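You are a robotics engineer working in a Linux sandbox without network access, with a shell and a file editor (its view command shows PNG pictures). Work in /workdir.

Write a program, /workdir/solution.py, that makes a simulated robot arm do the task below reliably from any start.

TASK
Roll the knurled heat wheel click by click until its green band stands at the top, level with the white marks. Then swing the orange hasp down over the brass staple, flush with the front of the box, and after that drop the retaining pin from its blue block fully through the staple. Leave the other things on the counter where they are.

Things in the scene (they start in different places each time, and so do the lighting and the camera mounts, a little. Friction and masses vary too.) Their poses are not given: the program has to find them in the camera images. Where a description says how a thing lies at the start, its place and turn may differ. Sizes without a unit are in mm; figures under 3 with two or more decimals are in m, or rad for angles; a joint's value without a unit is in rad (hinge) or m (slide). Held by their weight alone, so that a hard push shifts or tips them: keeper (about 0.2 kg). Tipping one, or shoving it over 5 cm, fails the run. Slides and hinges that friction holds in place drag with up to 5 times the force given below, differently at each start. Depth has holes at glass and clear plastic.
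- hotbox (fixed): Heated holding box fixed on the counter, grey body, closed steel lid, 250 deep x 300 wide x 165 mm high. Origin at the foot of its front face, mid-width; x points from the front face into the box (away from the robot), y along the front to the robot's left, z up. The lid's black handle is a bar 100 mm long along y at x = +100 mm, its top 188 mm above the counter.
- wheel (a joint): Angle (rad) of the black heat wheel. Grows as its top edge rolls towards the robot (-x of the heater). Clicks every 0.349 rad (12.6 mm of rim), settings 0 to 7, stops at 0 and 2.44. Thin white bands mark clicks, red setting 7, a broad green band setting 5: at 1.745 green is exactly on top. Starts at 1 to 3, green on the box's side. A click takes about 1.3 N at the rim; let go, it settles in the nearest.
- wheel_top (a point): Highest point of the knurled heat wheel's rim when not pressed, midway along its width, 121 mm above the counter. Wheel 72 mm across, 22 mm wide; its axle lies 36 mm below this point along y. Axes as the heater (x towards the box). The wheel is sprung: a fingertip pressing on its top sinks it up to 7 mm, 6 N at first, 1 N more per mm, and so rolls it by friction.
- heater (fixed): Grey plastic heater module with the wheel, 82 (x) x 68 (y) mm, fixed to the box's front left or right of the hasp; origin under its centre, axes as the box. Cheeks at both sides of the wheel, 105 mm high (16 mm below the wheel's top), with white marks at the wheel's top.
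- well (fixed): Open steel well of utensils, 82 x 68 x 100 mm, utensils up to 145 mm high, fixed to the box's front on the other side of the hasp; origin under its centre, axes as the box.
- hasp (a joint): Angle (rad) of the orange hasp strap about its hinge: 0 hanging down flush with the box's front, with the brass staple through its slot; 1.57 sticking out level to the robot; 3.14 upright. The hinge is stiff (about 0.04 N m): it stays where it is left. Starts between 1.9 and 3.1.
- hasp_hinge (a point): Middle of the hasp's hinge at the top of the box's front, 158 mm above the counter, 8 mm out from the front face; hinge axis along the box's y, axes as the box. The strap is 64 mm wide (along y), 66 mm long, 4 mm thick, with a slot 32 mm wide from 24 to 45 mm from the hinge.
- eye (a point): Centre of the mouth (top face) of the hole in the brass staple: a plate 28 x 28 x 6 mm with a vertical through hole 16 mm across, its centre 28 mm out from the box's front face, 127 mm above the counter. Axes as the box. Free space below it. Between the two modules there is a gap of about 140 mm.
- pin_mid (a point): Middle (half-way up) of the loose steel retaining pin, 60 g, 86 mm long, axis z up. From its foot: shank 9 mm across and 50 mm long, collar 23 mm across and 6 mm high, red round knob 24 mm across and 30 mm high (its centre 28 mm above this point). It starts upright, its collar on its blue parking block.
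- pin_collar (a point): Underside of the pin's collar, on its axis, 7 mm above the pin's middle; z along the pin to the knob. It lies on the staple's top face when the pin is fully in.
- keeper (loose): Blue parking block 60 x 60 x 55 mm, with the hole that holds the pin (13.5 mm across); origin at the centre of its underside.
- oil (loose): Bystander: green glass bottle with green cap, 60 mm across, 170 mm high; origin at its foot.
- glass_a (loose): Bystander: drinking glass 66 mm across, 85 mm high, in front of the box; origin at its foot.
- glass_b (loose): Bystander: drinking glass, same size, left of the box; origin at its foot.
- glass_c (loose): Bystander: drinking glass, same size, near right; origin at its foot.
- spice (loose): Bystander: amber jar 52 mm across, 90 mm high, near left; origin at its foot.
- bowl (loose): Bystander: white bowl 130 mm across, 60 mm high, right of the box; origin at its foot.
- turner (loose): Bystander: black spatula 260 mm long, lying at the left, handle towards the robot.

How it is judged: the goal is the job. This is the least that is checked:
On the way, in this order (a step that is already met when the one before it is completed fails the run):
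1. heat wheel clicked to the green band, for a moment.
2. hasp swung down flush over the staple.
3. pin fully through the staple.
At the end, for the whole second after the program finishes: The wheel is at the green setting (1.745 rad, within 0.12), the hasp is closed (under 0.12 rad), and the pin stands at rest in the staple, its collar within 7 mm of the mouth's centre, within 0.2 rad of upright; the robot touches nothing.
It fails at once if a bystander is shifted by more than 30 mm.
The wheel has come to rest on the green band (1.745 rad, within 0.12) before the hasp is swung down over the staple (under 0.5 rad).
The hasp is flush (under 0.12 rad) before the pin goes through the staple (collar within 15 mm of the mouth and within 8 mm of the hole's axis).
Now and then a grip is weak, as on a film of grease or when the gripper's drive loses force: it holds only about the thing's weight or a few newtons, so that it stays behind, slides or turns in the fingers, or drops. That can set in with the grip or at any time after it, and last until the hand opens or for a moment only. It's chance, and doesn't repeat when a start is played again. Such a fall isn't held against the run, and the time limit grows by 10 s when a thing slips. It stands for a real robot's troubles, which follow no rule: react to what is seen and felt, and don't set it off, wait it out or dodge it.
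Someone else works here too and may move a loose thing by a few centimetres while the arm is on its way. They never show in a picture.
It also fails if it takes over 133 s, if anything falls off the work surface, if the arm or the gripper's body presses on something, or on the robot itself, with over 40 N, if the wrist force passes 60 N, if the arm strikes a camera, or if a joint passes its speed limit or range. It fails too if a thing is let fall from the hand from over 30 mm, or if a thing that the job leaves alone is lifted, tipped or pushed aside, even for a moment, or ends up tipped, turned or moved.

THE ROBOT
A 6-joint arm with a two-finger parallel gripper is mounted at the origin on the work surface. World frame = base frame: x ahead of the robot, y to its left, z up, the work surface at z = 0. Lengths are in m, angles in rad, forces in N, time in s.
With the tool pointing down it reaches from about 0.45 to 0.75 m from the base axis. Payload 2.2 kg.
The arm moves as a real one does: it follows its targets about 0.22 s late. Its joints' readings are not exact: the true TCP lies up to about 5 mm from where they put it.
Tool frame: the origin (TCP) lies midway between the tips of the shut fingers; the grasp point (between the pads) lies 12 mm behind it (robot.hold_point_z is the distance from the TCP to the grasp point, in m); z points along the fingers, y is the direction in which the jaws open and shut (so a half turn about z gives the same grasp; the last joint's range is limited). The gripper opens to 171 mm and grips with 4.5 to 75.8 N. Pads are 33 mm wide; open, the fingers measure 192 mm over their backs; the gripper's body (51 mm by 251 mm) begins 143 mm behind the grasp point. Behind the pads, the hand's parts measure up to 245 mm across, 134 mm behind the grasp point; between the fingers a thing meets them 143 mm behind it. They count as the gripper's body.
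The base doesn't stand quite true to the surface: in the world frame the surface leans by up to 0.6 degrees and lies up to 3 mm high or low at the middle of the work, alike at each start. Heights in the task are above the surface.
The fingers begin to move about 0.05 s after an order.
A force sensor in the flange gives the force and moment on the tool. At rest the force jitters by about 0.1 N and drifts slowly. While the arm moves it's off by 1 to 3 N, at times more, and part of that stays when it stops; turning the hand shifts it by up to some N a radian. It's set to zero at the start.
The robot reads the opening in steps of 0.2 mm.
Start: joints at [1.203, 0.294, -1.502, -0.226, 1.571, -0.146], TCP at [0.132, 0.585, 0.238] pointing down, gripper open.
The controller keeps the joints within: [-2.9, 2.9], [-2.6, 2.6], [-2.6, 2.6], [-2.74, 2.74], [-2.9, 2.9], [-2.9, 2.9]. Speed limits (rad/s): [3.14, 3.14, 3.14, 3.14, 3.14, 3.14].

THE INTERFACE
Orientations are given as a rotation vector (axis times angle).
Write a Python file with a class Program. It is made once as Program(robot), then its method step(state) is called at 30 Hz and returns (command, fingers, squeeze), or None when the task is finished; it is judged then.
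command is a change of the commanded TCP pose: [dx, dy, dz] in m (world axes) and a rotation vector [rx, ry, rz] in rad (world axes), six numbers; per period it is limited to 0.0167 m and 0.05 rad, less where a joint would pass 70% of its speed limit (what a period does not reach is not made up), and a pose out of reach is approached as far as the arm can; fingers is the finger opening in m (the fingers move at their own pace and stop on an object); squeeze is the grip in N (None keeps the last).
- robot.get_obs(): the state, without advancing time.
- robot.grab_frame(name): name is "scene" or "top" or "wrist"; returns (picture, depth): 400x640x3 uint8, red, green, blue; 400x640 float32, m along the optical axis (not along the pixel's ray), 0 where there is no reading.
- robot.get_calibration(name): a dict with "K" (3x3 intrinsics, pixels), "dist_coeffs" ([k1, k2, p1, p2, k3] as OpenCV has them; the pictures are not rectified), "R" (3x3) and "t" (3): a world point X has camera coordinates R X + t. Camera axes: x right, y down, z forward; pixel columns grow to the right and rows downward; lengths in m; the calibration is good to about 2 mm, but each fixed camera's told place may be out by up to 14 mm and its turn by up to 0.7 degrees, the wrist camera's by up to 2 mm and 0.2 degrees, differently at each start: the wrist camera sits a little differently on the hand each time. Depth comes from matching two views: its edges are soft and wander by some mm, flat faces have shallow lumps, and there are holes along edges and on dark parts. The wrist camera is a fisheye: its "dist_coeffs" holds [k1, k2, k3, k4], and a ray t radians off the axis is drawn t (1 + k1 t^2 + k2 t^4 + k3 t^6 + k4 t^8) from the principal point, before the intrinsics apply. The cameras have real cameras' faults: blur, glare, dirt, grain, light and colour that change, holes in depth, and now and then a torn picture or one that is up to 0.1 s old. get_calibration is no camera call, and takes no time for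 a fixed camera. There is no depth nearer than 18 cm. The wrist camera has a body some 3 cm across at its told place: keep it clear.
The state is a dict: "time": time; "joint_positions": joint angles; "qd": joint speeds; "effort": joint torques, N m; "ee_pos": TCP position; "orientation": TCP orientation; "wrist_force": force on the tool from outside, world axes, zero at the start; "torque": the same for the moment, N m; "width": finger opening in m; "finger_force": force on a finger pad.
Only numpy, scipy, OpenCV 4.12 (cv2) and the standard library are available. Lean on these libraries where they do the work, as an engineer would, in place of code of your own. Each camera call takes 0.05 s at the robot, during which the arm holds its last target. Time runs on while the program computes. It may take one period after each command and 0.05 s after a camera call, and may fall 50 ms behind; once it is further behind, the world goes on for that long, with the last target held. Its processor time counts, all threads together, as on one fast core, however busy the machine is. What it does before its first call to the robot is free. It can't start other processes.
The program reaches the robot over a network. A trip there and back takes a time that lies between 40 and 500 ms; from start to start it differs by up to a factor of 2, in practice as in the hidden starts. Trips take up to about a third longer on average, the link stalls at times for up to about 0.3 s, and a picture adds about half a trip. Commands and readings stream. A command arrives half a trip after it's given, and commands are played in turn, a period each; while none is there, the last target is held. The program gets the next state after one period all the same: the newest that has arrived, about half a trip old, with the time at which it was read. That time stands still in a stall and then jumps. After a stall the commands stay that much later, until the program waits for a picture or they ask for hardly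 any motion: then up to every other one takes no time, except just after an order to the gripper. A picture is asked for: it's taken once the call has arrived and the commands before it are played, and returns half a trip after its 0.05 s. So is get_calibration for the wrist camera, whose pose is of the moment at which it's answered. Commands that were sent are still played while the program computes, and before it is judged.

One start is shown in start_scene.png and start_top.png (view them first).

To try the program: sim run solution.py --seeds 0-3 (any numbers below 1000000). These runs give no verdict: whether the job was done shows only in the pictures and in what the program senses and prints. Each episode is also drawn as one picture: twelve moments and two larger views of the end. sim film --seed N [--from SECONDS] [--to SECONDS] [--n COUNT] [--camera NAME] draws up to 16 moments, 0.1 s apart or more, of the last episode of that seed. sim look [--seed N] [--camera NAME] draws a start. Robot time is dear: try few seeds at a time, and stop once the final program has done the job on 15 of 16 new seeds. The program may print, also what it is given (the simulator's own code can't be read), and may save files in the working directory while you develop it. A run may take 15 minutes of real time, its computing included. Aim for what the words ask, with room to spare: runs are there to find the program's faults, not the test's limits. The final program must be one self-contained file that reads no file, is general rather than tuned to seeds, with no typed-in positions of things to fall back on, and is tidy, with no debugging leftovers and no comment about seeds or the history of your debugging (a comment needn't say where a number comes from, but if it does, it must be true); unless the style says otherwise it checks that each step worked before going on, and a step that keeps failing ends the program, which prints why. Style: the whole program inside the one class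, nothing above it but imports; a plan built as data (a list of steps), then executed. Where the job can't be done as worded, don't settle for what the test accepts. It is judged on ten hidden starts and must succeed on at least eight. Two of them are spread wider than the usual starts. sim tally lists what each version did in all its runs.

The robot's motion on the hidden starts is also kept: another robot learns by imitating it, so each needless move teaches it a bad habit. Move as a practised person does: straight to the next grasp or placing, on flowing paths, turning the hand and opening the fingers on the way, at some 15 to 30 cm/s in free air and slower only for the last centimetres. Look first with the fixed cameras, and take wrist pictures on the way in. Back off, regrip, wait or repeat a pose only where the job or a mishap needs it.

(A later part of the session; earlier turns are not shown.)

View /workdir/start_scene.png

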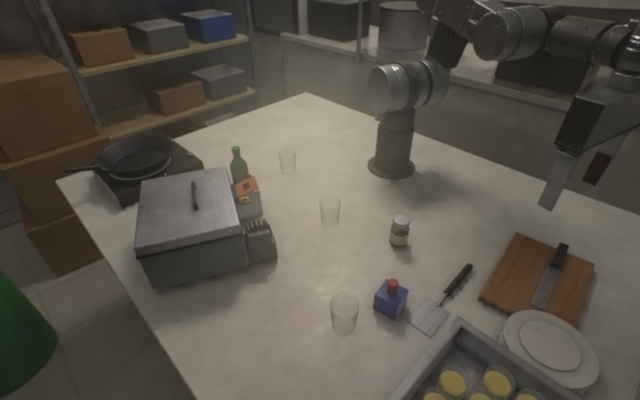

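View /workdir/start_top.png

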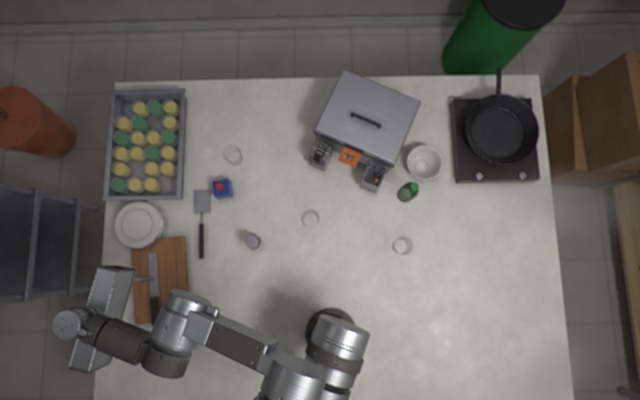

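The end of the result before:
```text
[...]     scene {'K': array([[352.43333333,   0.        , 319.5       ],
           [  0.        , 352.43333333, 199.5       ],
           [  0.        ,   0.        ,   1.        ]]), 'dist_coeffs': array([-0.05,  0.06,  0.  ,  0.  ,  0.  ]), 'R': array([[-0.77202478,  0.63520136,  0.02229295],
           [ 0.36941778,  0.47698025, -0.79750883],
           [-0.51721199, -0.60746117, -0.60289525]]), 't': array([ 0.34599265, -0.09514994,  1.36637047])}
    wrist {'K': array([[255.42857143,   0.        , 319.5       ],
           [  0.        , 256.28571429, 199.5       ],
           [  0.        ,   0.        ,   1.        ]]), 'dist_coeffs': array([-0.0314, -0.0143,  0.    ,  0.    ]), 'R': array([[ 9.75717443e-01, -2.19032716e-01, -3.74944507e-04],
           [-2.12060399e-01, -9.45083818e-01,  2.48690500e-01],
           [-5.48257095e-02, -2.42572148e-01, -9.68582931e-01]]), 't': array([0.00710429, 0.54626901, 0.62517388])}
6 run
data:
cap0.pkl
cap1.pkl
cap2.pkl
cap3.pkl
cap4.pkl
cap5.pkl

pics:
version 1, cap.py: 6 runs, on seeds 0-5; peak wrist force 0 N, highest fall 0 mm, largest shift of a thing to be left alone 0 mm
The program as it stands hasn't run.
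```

```bash
cd /workdir; cat > v.py <<'E'
import pickle,cv2,numpy as np
D=[pickle.load(open(f'data/cap{i}.pkl','rb')) for i in range(6)]
def grid(L,n): return np.vstack([np.hstack(L[i:i+n]) for i in range(0,len(L),n)])
cv2.imwrite('a.png',grid([cv2.resize(d['top'][0][40:280,160:480,::-1],None,fx=2,fy=2,interpolation=cv2.INTER_CUBIC) for d in D],3))
cv2.imwrite('b.png',grid([d['scene'][0][...,::-1] for d in D],3))
def dv(x,a,b): 
    o=cv2.applyColorMap(np.clip((x-a)/(b-a)*255,0,255).astype('uint8'),cv2.COLORMAP_TURBO);o[x==0]=0;return o
cv2.imwrite('c.png',grid([D[0]['wrist'][0][...,::-1],dv(D[0]['wrist'][1],.15,.6),dv(D[0]['top'][1],1.15,1.6),dv(D[0]['scene'][1],.5,1.6)],2))
E
python3 v.py
```

View /workdir/a.png

View /workdir/b.png

View /workdir/c.png

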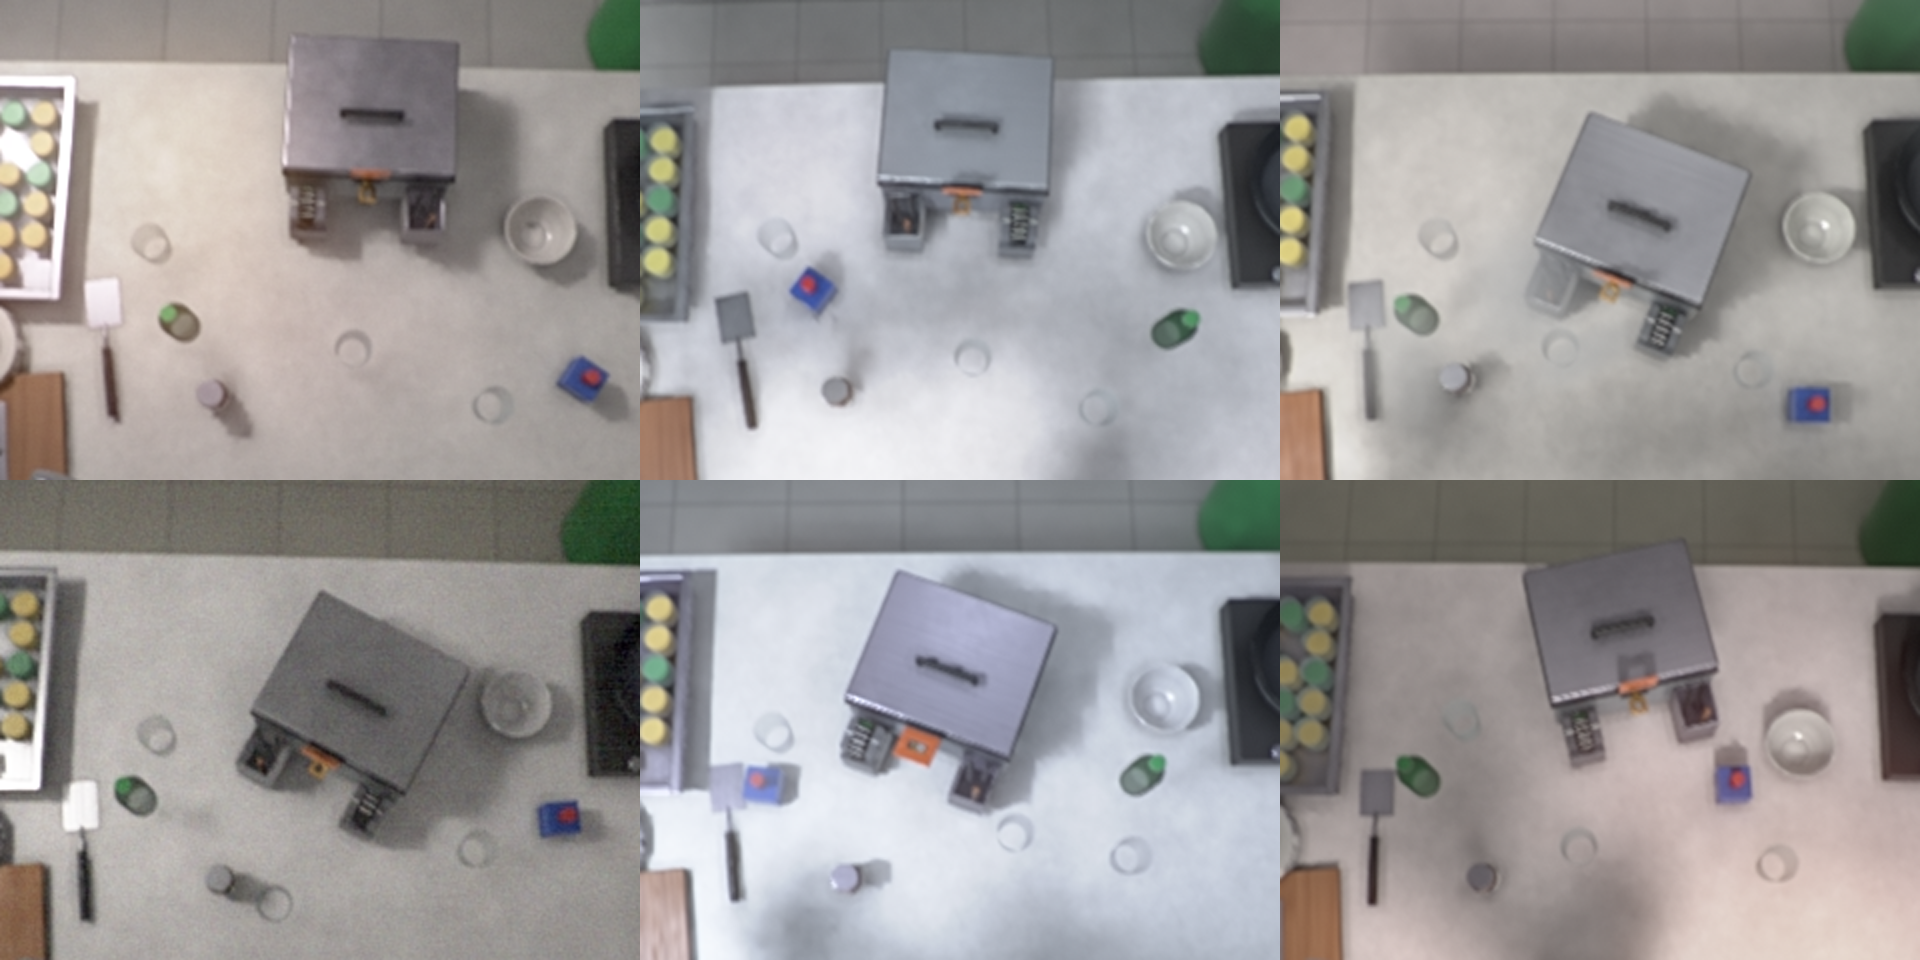

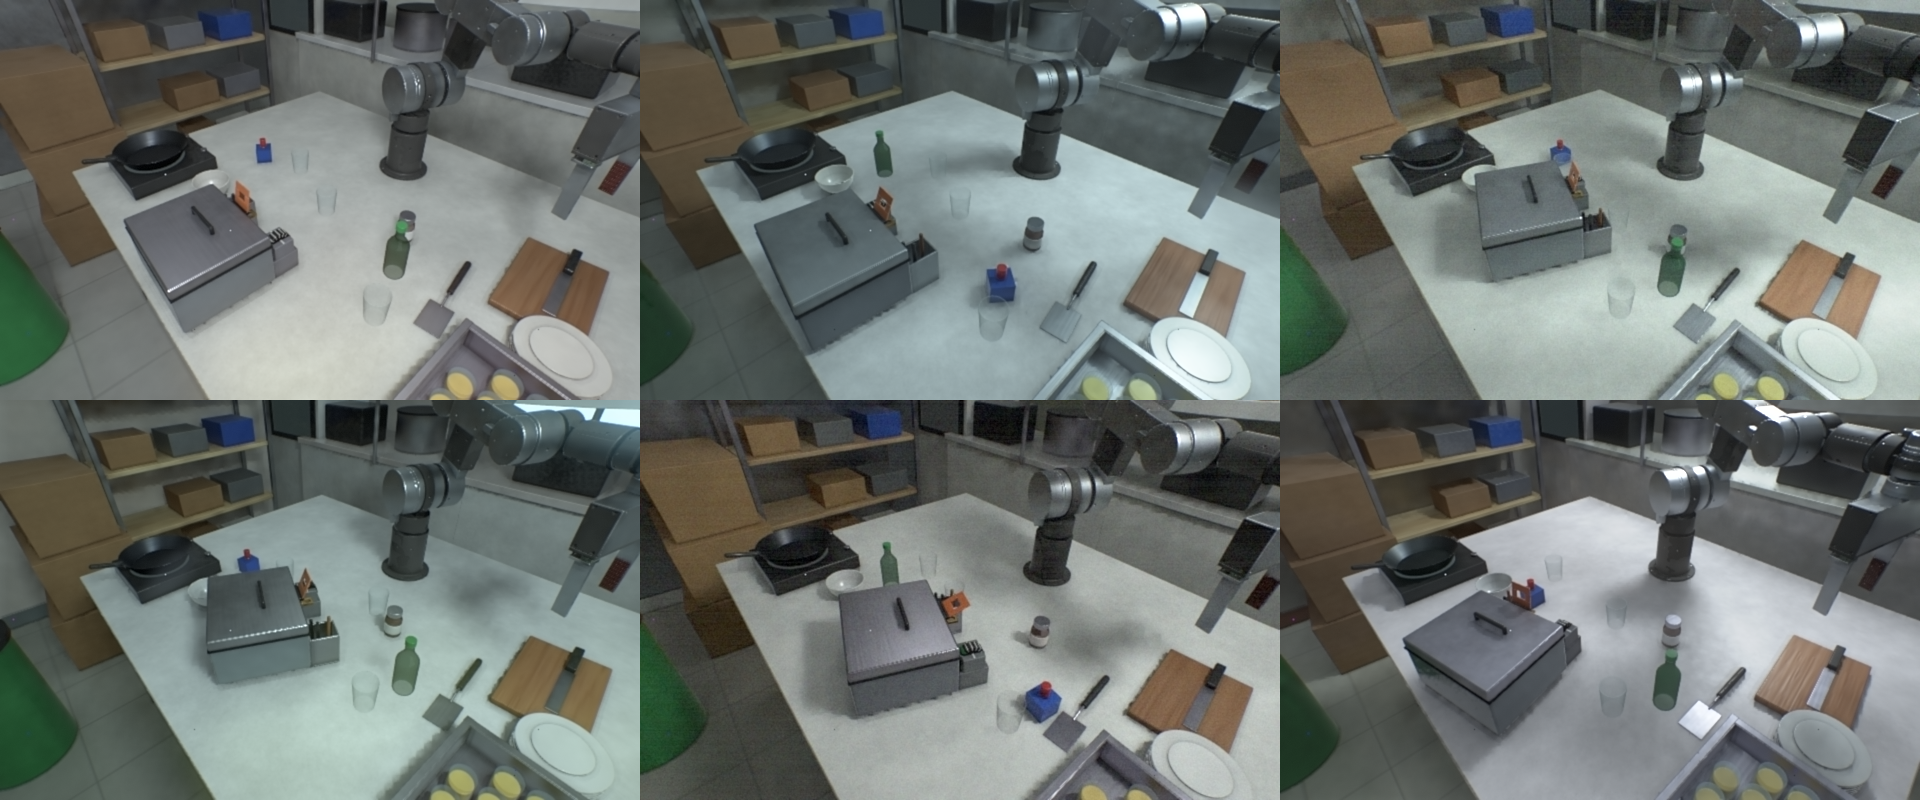

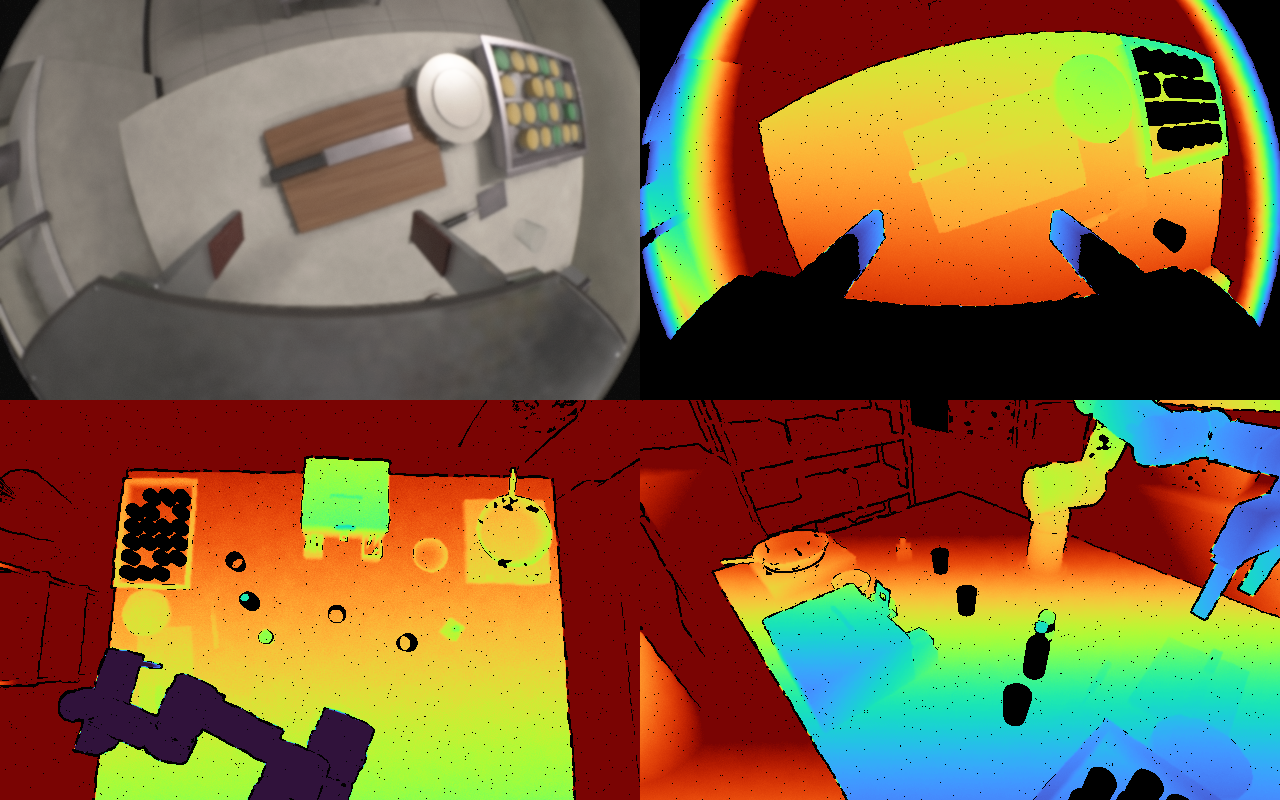

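```bash
cd /workdir; cat > lib.py <<'E'
import pickle,cv2,numpy as np
from scipy.spatial.transform import Rotation as Rot
np.set_printoptions(precision=4,suppress=True,linewidth=150)
def grid(L,n):
    L=list(L)
    while len(L)%n: L.append(np.zeros_like(L[0]))
    return np.vstack([np.hstack(L[i:i+n]) for i in range(0,len(L),n)])
def dv(x,a,b): 
    o=cv2.applyColorMap(np.clip(np.nan_to_num((x-a)/(b-a))*255,0,255).astype('uint8'),cv2.COLORMAP_TURBO);o[(x==0)|np.isnan(x)]=0;return o
def rays(c):
    u,v=np.meshgrid(np.arange(640.),np.arange(400.));p=np.stack([u,v],-1).reshape(-1,1,2)
    if len(c['dist_coeffs'])==4: n=cv2.fisheye.undistortPoints(p,c['K'],c['dist_coeffs'])
    else: n=cv2.undistortPoints(p,c['K'],c['dist_coeffs'])
    return np.dstack([n.reshape(400,640,2),np.ones((400,640))])
def cloud(f):
    im,d,c=f; P=(rays(c)*d[...,None]-c['t'])@c['R']; P[d==0]=np.nan; return P
def proj(c,X):
    Y=(X.reshape(-1,3)@c['R'].T+c['t']).reshape(-1,1,3);z=np.zeros(3)
    f=cv2.fisheye.projectPoints if len(c['dist_coeffs'])==4 else cv2.projectPoints
    return f(Y,z,z,c['K'],c['dist_coeffs'])[0].reshape(X.shape[:-1]+(2,))
E
cat > v.py <<'E'
from lib import *
D=[pickle.load(open(f'data/cap{i}.pkl','rb')) for i in range(6)]
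o=D[0]['obs'];c=D[0]['wrist'][2];Rt=Rot.from_rotvec(o['orientation']).as_matrix()
print(Rt, Rt.T@(-c['R'].T@c['t']-o['ee_pos']), c['R']@Rt)
L=[]
for d in D:
  for n in ('top','scene'):
    P=cloud(d[n]); m=(P[...,0]>.2)&(P[...,0]<.85)&(abs(P[...,1])<.45)&(abs(P[...,2])<.04)
    Q=P[m];A=np.c_[Q[:,:2]-[.55,0],np.ones(len(Q))];k=np.ones(len(Q),bool)
    for t in (.015,.008,.005,.005):
        w=np.linalg.lstsq(A[k],Q[k,2],rcond=None)[0];k=abs(A@w-Q[:,2])<t
    H=P[...,2]-(P[...,0]-.55)*w[0]-P[...,1]*w[1]-w[2]
    m=((abs(H-.165)<.01)&(P[...,0]>.3)&(abs(P[...,1])<.45)&(P[...,0]<1.2)).astype('uint8')
    m=cv2.morphologyEx(m,cv2.MORPH_OPEN,np.ones((3,3)))
    _,lab,st,_=cv2.connectedComponentsWithStats(m);m=lab==1+st[1:,4].argmax()
    r=cv2.minAreaRect((P[m][:,:2]*1000).astype('f4'))
    print(n,w,np.std((A@w-Q[:,2])[k]).round(4),np.round(r[0]),np.round(r[1]),round(r[2],1),np.median(H[m]).round(4))
    if n=='top':
        a=np.radians((r[2]+45)%90-45);R=Rot.from_euler('z',a).as_matrix();o=np.r_[np.array(r[0])/1000,w[2]]-R[:,0]*.125
    y,x=np.meshgrid(np.arange(.2,-.2,-.001),np.arange(.06,-.14,-.001))
    uv=proj(d[n][2],o+np.dstack([x,y,x*0+.115])@R.T).astype('f4')
    L+= [cv2.remap(d[n][0][...,::-1],uv,None,cv2.INTER_CUBIC),dv(cv2.remap(H.astype('f4'),uv,None,cv2.INTER_NEAREST),0,.2)]
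  print(o,a)
cv2.imwrite('a.png',grid(L,4))
P=cloud(D[0]['wrist']);o=D[0]['obs'];T=(P-o['ee_pos'])@Rt
for s in (1,-1):
    m=(T[...,2]<.03)&(abs(T[...,0])<.05)&(abs(T[...,1]-s*.09)<.03);print(np.percentile(T[m],[1,50,99],axis=0))
cv2.imwrite('b.png',cv2.resize(D[0]['wrist'][0][180:320,140:500,::-1],None,fx=4,fy=4,interpolation=cv2.INTER_CUBIC))
E
python3 v.py
```

View /workdir/a.png

View /workdir/b.png

```text
[[ 0.22    0.9755 -0.0048]
 [ 0.9754 -0.2201 -0.0124]
 [-0.0132 -0.002  -0.9999]] [ 0.0838 -0.0078 -0.2382] [[ 0.001   1.     -0.0016]
 [-0.9718  0.0006 -0.2359]
 [-0.2359  0.0018  0.9718]]
top [0.0012 0.0013 0.0065] 0.0025 [827. -33.] [294. 250.] 88.4 0.1654
scene [ 0.0073  0.0045 -0.0013] 0.0016 [822. -23.] [312. 265.] 88.8 0.1648
[ 0.7022 -0.0295  0.0065] -0.027932032461078074
top [ 0.002   0.0193 -0.0025] 0.0025 [807.  38.] [295. 254.] 85.0 0.1642
scene [ 0.0053  0.0154 -0.0092] 0.0016 [825.  15.] [307. 265.] 85.4 0.1653
[ 0.6829  0.049  -0.0025] -0.08687284739060276
top [0.001  0.0115 0.0044] 0.0025 [655. -45.] [294. 259.] 67.5 0.1649
scene [-0.004   0.0178  0.0069] 0.0016 [636. -48.] [310. 260.] 67.6 0.1653
[0.5396 0.0033 0.0044] -0.3930307784124935
top [0.0086 0.0115 0.011 ] 0.0025 [662. -32.] [296. 262.] 62.7 0.1654
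scene [ 0.0044  0.0203 -0.0115] 0.0016 [643. -28.] [311. 262.] 62.7 0.1646
[0.5511 0.0251 0.011 ] -0.4758970331011266
top [ 0.0022  0.0102 -0.0025] 0.0025 [673.  51.] [295. 294.] 68.1 0.1648
scene [-0.002   0.0045  0.0088] 0.0016 [683.  48.] [306. 287.] 69.0 0.165
[ 0.557   0.098  -0.0025] -0.3822795970918436
top [-0.0005  0.0106 -0.0102] 0.0025 [783.  19.] [249. 296.] 13.2 0.1648
scene [-0.0025  0.0092  0.013 ] 0.0016 [784.  20.] [266. 307.] 14.0 0.1646
[ 0.661  -0.0097 -0.0102] 0.23121369840413233
[[-0.0297  0.0858 -0.0744]
 [ 0.0038  0.0868 -0.044 ]
 [ 0.0166  0.1074  0.008 ]]
[[-0.0271 -0.104  -0.0738]
 [ 0.0043 -0.085  -0.0442]
 [ 0.0162 -0.0838  0.0059]]
```

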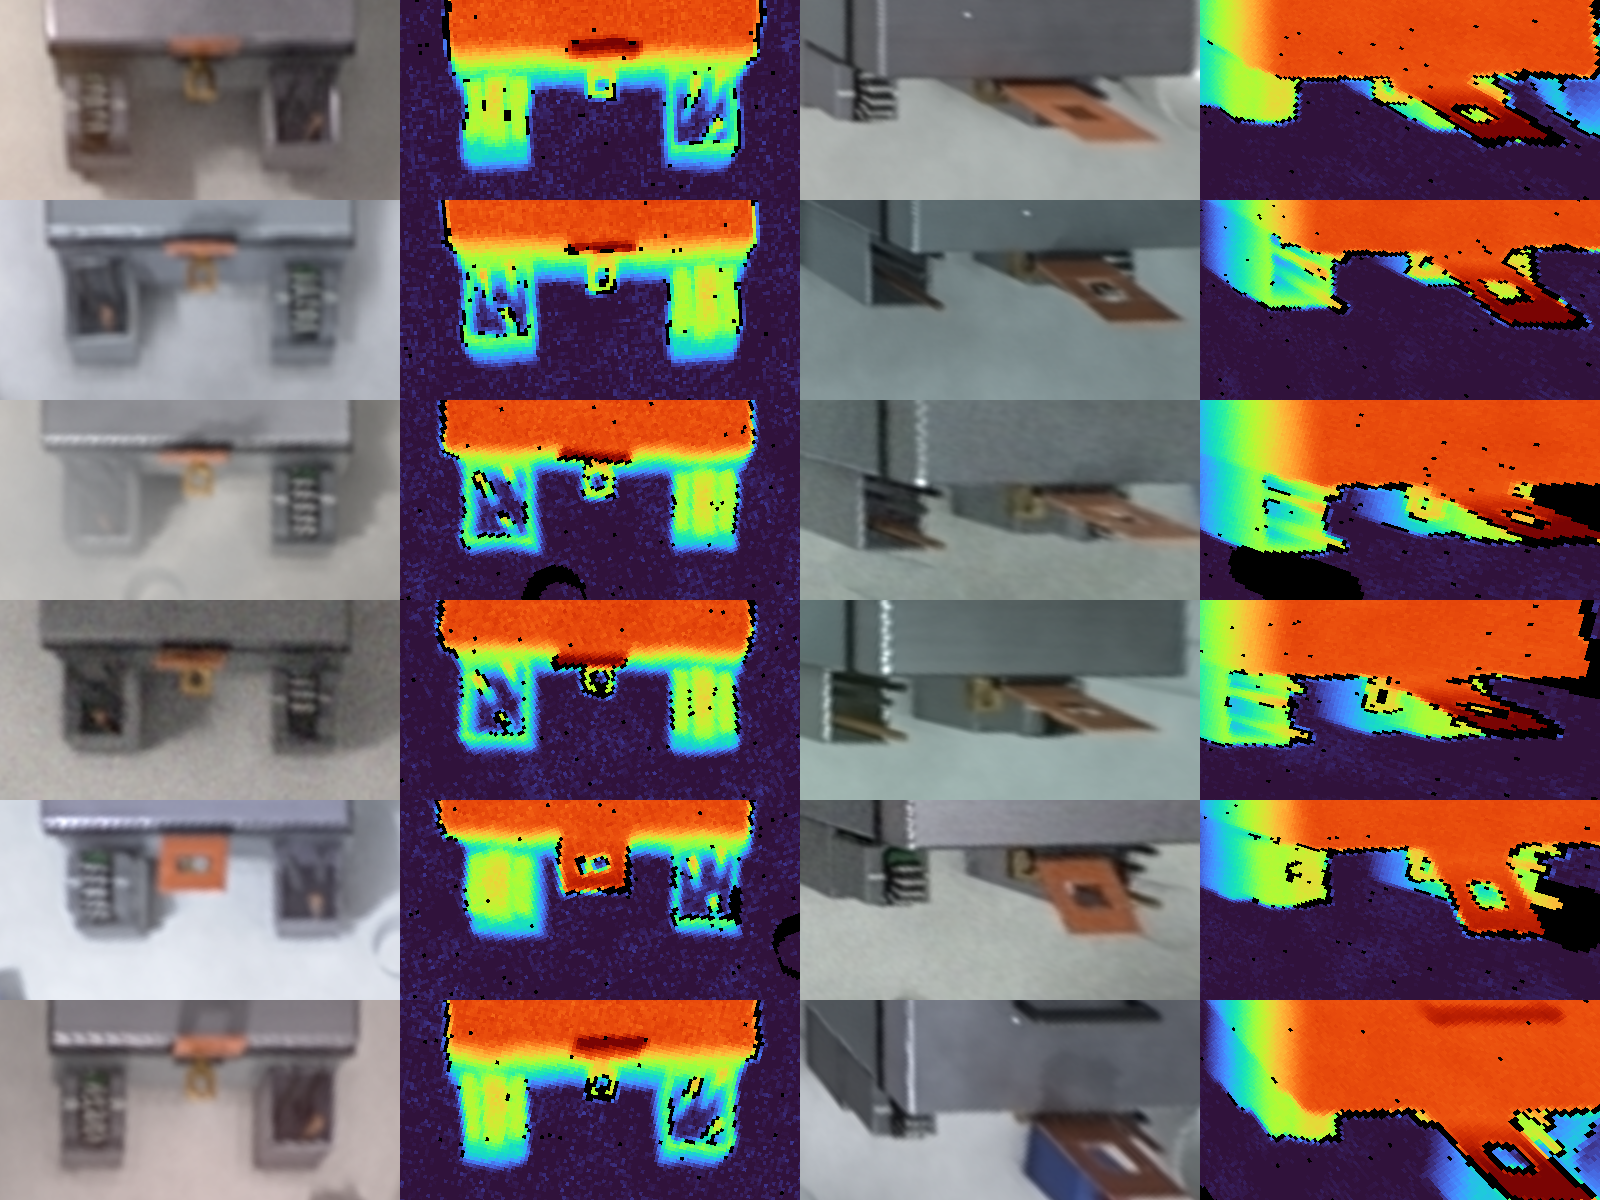

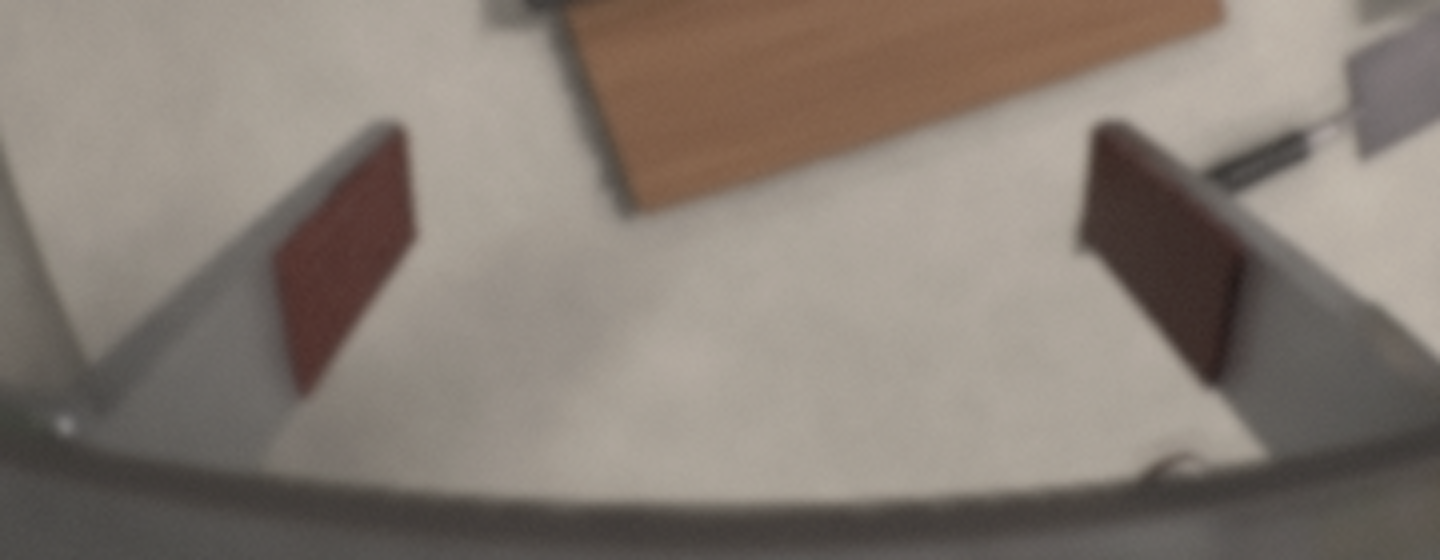

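```bash
cd /workdir; cat > ex.py <<'E'
import numpy as np, pickle, cv2, os
from scipy.spatial.transform import Rotation as Rot
def rays(c):
    u,v=np.meshgrid(np.arange(640.),np.arange(400.));p=np.stack([u,v],-1).reshape(-1,1,2)
    n=cv2.undistortPoints(p,c['K'],c['dist_coeffs'])
    return np.dstack([n.reshape(400,640,2),np.ones((400,640))])
def rot(p): return Rot.from_euler('ZYX',[p[3],-p[4],np.pi])
class Program:
    def __init__(s, robot):
        s.r=robot; s.log=[]; s.fr=[]; s.g=s.run(); s.st=robot.get_obs()
    def step(s,st):
        s.st=st; c=next(s.g,None)
        s.log.append((st,s.p.copy()))
        if c is None: pickle.dump((s.log,s.fr,s.box),open('data/ex%d.pkl'%len([f for f in os.listdir('data') if f[:2]=='ex']),'wb'))
        return c
    def move(s,*W):
        T=[s.p]
        for p,v in W:
            p=np.array(p,float);d=p-T[-1];n=int(max(np.linalg.norm(d[:3])/v,np.abs(d[3:5]).max()/1.)*30)+1
            T+=list(T[-1]+d*np.arange(1,n+1)[:,None]/n)
        k=np.hanning(12);k/=k.sum();T=np.pad(T,((10,10),(0,0)),'edge')
        for p in np.array([np.convolve(c,k,'valid') for c in T.T]).T:
            c=np.r_[p[:3]-s.p[:3],(rot(p)*rot(s.p).inv()).as_rotvec()];s.p=p
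            yield c,p[5],20
    def wait(s,n):
        for _ in range(n): yield np.zeros(6),s.p[5],20
    def pic(s,name,n=6):
        yield from s.wait(n)
        a=s.st; im,d=s.r.grab_frame('wrist'); b=s.r.get_obs()
        s.fr.append((name,im,d,b)); print(name,a['time'],b['time'],b['ee_pos']-s.p[:3],(Rot.from_rotvec(b['orientation'])*rot(s.p).inv()).as_rotvec().round(4),b['joint_positions'].round(2))
    def run(s):
        im,d=s.r.grab_frame('top');c=s.r.get_calibration('top')
        P=(rays(c)*d[...,None]-c['t'])@c['R']; P[d==0]=np.nan
        m=(P[...,0]>.2)&(P[...,0]<.85)&(abs(P[...,1])<.45)&(abs(P[...,2])<.04)
        H=P[...,2]-np.median(P[m][:,2])
        m=((abs(H-.165)<.01)&(P[...,0]>.3)&(abs(P[...,1])<.45)&(P[...,0]<1.2)).astype('uint8')
        m=cv2.morphologyEx(m,cv2.MORPH_OPEN,np.ones((25,25)))
        r=cv2.minAreaRect((P[(m>0)&(d>0)][:,:2]*1000).astype('f4'))
        m=((abs(H-.165)<.01)&(np.hypot(P[...,0]-r[0][0]/1e3,P[...,1]-r[0][1]/1e3)<.22)).astype('uint8')
        m=cv2.morphologyEx(m,cv2.MORPH_OPEN,np.ones((3,3)))
        r=cv2.minAreaRect((P[m>0][:,:2]*1000).astype('f4'))
        a=np.radians((r[2]+45)%90-45);R=Rot.from_euler('z',a).as_matrix();o=np.r_[np.array(r[0])/1000,0]-R[:,0]*.125
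        B=(np.dstack([P[...,:2],H])-o)@R
        f=[np.mean(B[(abs(B[...,0]+.04)<.025)&(abs(B[...,1]-k*.104)<.02)][:,2]) for k in (1,-1)]
        side=1 if f[0]>f[1] else -1; print(o,a,f); s.box=(o,a,side)
        I=im.astype(float);red=(I[...,0]>1.8*I[...,1])&(I[...,0]>1.5*I[...,2])&(abs(H-.08)<.02)&(abs(P[...,1])<.45)&(np.hypot(*B[...,:2].T).T>.2)
        k=np.median(P[red],0);print(k)
        st=s.st;e=Rot.from_rotvec(st['orientation']).as_euler('ZYX')
        s.p=np.r_[st['ee_pos'],e[0],0,.17]
        b=lambda x,y,z,t=0,w=0:np.r_[o+R@[x,y,z],a,t,w]
        yield from s.move(([.42,.36,.27,.7,0,.08],.25),(b(-.045,side*.104,.27),.25),(b(-.045,side*.104,.19),.2))
        yield from s.pic('w0',0)
        yield from s.pic('w1')
        print(s.r.get_calibration('wrist'),s.r.get_obs())
        yield from s.move((b(-.06,side*.104,.15),.1))
        yield from s.pic('w2')
        yield from s.move((b(-.06,side*.104,.26),.2),(b(-.03,0,.26,0,.04),.2))
        yield from s.pic('h0')
        ya=np.arctan2(k[1],k[0])
        yield from s.move(([k[0],k[1],.26,ya,0,.07],.25),([k[0],k[1],.15,ya,0,.07],.2))
        yield from s.pic('k0')
        yield from s.move(([k[0],k[1],.105,ya,0,.07],.1))
        yield from s.pic('k1')
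E
sim run ex.py --seeds 0-1; sim run ex.py --seeds 3-4; ls pics
```

```text
seed 0: ran (16.9 s, 0.12 s of it while the program computed)
  peaks (forces smoothed over 0.04 s; joint_speed as a share of its limit): {'wrist_N': 2.09, 'joint_speed': 0.23}
  printed:
    [0.53984673 0.00447623 0.        ] -0.398491057595483 [np.float64(0.03648354216718679), np.float64(0.10304537326272747)]
    [ 0.3294594  -0.33860825  0.08850107]
    w0 4.5583 5.2333 [0.00099987 0.00142185 0.01004975] [-0.0013 -0.0023 -0.0012] [-0.35 -0.09 -2.08 -0.42  1.57  0.05]
    w1 5.425 6.1 [0.00087233 0.00224056 0.00597897] [-0.0001 -0.0001  0.    ] [-0.34 -0.09 -2.09 -0.43  1.57  0.05]
    {'K': array([[255.42857143,   0.        , 319.5       ],
           [  0.        , 256.28571429, 199.5       ],
           [  0.        ,   0.        ,   1.        ]]), 'dist_coeffs': array([-0.0314, -0.0143,  0.    ,  0.    ]), 'R': array([[-0.38704948, -0.92205752,  0.00162437],
           [-0.8958908 ,  0.3764811 ,  0.23588484],
           [-0.21811093,  0.08984384, -0.97177966]]), 't': array([0.11850537, 0.41708856, 0.5481919 ])} {'time': 6.4667, 'joint_positions': array([-0.34434656, -0.08787972, -2.08654034, -0.42790521,  1.57081427,
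            0.05413506]), 'qd': array([ 0.00051884, -0.00011078, -0.00106995,  0.00049495, -0.0005167 ,
           -0.00043353]), 'effort': array([  1.41536552, -18.85772819,  24.58989131,  -7.57772671,
             0.19228077,   0.16997887]), 'ee_pos': array([ 0.45887521, -0.0716588 ,  0.19594566]), 'orientation': array([-3.07943131e+00,  6.21798057e-01, -6.76704220e-05]), 'wrist_force': array([  6.06299187, -11.00674611,   0.27187687]), 'torque': array([-0.40067841, -0.18821785, -0.11857346]), 'finger_force': 0.0, 'width': 0.000466}
    w2 7.4333 8.0667 [0.00118234 0.0021278  0.00648878] [-0.0002 -0.0006  0.    ] [-0.34 -0.06 -2.22 -0.59  1.57  0.06]
    h0 9.7417 10.425 [0.00042505 0.00172561 0.00609742] [ 0.0002 -0.0003 -0.0005] [-0.14  0.   -1.75 -0.18  1.57  0.26]
    k0 13.1083 13.6833 [0.0007767  0.00114211 0.00824195] [-0.0025 -0.0009 -0.001 ] [-0.98  0.   -2.15 -0.59  1.57 -0.18]
    k1 14.7083 15.3833 [0.00102598 0.00201541 0.00660103] [-0.0007 -0.0005  0.0001] [-0.98  0.12 -2.24 -0.78  1.57 -0.18]
seed 1: ran (15.61 s, 0.12 s of it while the program computed)
  peaks (forces smoothed over 0.04 s; joint_speed as a share of its limit): {'wrist_N': 2.34, 'joint_speed': 0.19}
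  printed:
    [0.68307315 0.04948107 0.        ] -0.09264844484665762 [np.float64(0.0489211795202687), np.float64(0.10497981514313884)]
    [0.53590798 0.32442388 0.08955494]
    w0 4.5667 5.125 [0.00046423 0.00224798 0.00876483] [0.     0.0014 0.0001] [-0.21  0.43 -1.46 -0.31  1.57 -0.12]
    w1 5.3167 5.8583 [0.00088531 0.00223402 0.0060171 ] [-0.     -0.0001  0.    ] [-0.21  0.43 -1.47 -0.33  1.57 -0.12]
    {'K': array([[255.42857143,   0.        , 319.5       ],
           [  0.        , 256.28571429, 199.5       ],
           [  0.        ,   0.        ,   1.        ]]), 'dist_coeffs': array([-0.0314, -0.0143,  0.    ,  0.    ]), 'R': array([[-0.09145991, -0.99580742,  0.00163481],
           [-0.96767687,  0.08926348,  0.23586754],
           [-0.23502458,  0.01999045, -0.97178384]]), 't': array([0.01708204, 0.59242696, 0.59059333])} {'time': 6.175, 'joint_positions': array([-0.21454374,  0.42837169, -1.46827766, -0.32585938,  1.57078146,
           -0.12192628]), 'qd': array([ 2.77923452e-04,  3.83879733e-04,  3.86736151e-05, -5.80634953e-04,
            5.54464067e-04,  7.87687824e-07]), 'effort': array([ -1.60926105, -44.21402199,  25.4126059 ,  -7.58217833,
             0.19496713,   0.16057878]), 'ee_pos': array([ 0.6295    , -0.04766919,  0.19594857]), 'orientation': array([ 3.13820898e+00, -1.45430454e-01,  5.92423495e-06]), 'wrist_force': array([-7.67739598,  0.6992896 ,  0.38277872]), 'torque': array([-0.03270405,  0.04643989, -0.02907497]), 'finger_force': 0.0, 'width': 0.000466}
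    w2 7.15 7.65 [0.00127324 0.00219963 0.00669946] [-0.0001 -0.0008  0.    ] [-0.22  0.43 -1.61 -0.47  1.57 -0.12]
    h0 9.325 9.8417 [0.00063524 0.0010773  0.00627956] [ 0.     -0.0005 -0.0007] [-0.05  0.46 -1.17 -0.06  1.57  0.04]
    k0 12.125 12.6333 [0.00108874 0.00299528 0.0079529 ] [ 0.0009 -0.0018  0.001 ] [ 0.41  0.47 -1.56 -0.45  1.57 -0.14]
    k1 13.6167 14.1667 [0.00111422 0.00236248 0.00669705] [ 0.0004 -0.0008  0.    ] [ 0.41  0.54 -1.62 -0.59  1.57 -0.14]
seed 0 drawn, picture: /workdir/pics/film_8_0.png
seed 1 drawn, picture: /workdir/pics/film_8_1.png
2 run
seed 3: stopped at 4.86 s: the arm or the gripper's body pressed on something with over 40 N (4.86 s, 0.41 s of it while the program computed)
  peaks (forces smoothed over 0.04 s; joint_speed as a share of its limit): {'wrist_N': 59.28, 'joint_speed': 0.65}
  printed:
    numpy/_core/fromnumeric.py:3860: RuntimeWarning: Mean of empty slice.
      return _methods._mean(a, axis=axis, dtype=dtype,
    numpy/_core/_methods.py:144: RuntimeWarning: invalid value encountered in scalar divide
      ret = ret.dtype.type(ret / rcount)
    [-0.125  0.     0.   ] 0.0 [np.float64(nan), np.float64(0.0008884271031652719)]
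    [ 0.36244463 -0.42824801  0.09490342]
seed 4: ran (16.47 s, 0.62 s of it while the program computed)
  peaks (forces smoothed over 0.04 s; joint_speed as a share of its limit): {'wrist_N': 2.08, 'joint_speed': 0.21}
  printed:
    [ 0.65984418 -0.00814627  0.        ] 0.22456040627657145 [np.float64(0.10865702861890986), np.float64(0.03957225756076231)]
    [ 0.51019381 -0.19114937  0.07602603]
    w0 4.6583 5.475 [0.00103806 0.00241354 0.00848941] [0.     0.0004 0.0002] [-0.    0.33 -1.6  -0.36  1.57 -0.23]
    w1 5.6167 6.325 [0.00088232 0.002276   0.0059865 ] [ 0.     -0.0001  0.0001] [-0.    0.33 -1.6  -0.37  1.57 -0.23]
    {'K': array([[255.42857143,   0.        , 319.5       ],
           [  0.        , 256.28571429, 199.5       ],
           [  0.        ,   0.        ,   1.        ]]), 'dist_coeffs': array([-0.0314, -0.0143,  0.    ,  0.    ]), 'R': array([[ 0.22371205, -0.97465398,  0.00158968],
           [-0.94723626, -0.21703415,  0.23588058],
           [-0.22955693, -0.05427513, -0.97178075]]), 't': array([-0.04250446,  0.55991892,  0.58260128])} {'time': 6.7833, 'joint_positions': array([-0.00330852,  0.33314324, -1.60473921, -0.36708417,  1.57082654,
           -0.22791315]), 'qd': array([-0.0006503 , -0.0001047 ,  0.00039715, -0.00014565,  0.00022408,
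            0.0006186 ]), 'effort': array([ -1.96137197, -39.67567105,  25.07716441,  -7.56762542,
            -0.07177219,  -0.16340098]), 'ee_pos': array([0.59367129, 0.0854959 , 0.19594118]), 'orientation': array([-3.12177283e+00, -3.52063620e-01, -2.43290912e-06]), 'wrist_force': array([-0.07943984,  4.4702979 ,  0.27310895]), 'torque': array([ 0.10169494,  0.01825339, -0.03674102]), 'finger_force': 0.0, 'width': 0.000466}
    w2 7.7417 8.3583 [0.00123674 0.00230748 0.00660783] [ 0.     -0.0007  0.0001] [-0.01  0.34 -1.74 -0.52  1.57 -0.23]
    h0 10.0667 10.7 [0.00051095 0.00322548 0.00629072] [-0.0003 -0.0005  0.0008] [-0.16  0.38 -1.29 -0.1   1.57 -0.38]
    k0 12.6833 13.2583 [0.00138497 0.00136092 0.00874463] [-0.0012 -0.0026 -0.001 ] [-0.52  0.23 -1.9  -0.55  1.57 -0.16]
    k1 14.3083 14.975 [0.00107093 0.00214094 0.00650955] [-0.0004 -0.0006  0.0001] [-0.52  0.32 -1.97 -0.72  1.57 -0.16]
seed 3 drawn, picture: /workdir/pics/film_10_3.png
seed 4 drawn, picture: /workdir/pics/film_10_4.png
2 run
film_10_3.png
film_10_4.png
film_8_0.png
film_8_1.png
```

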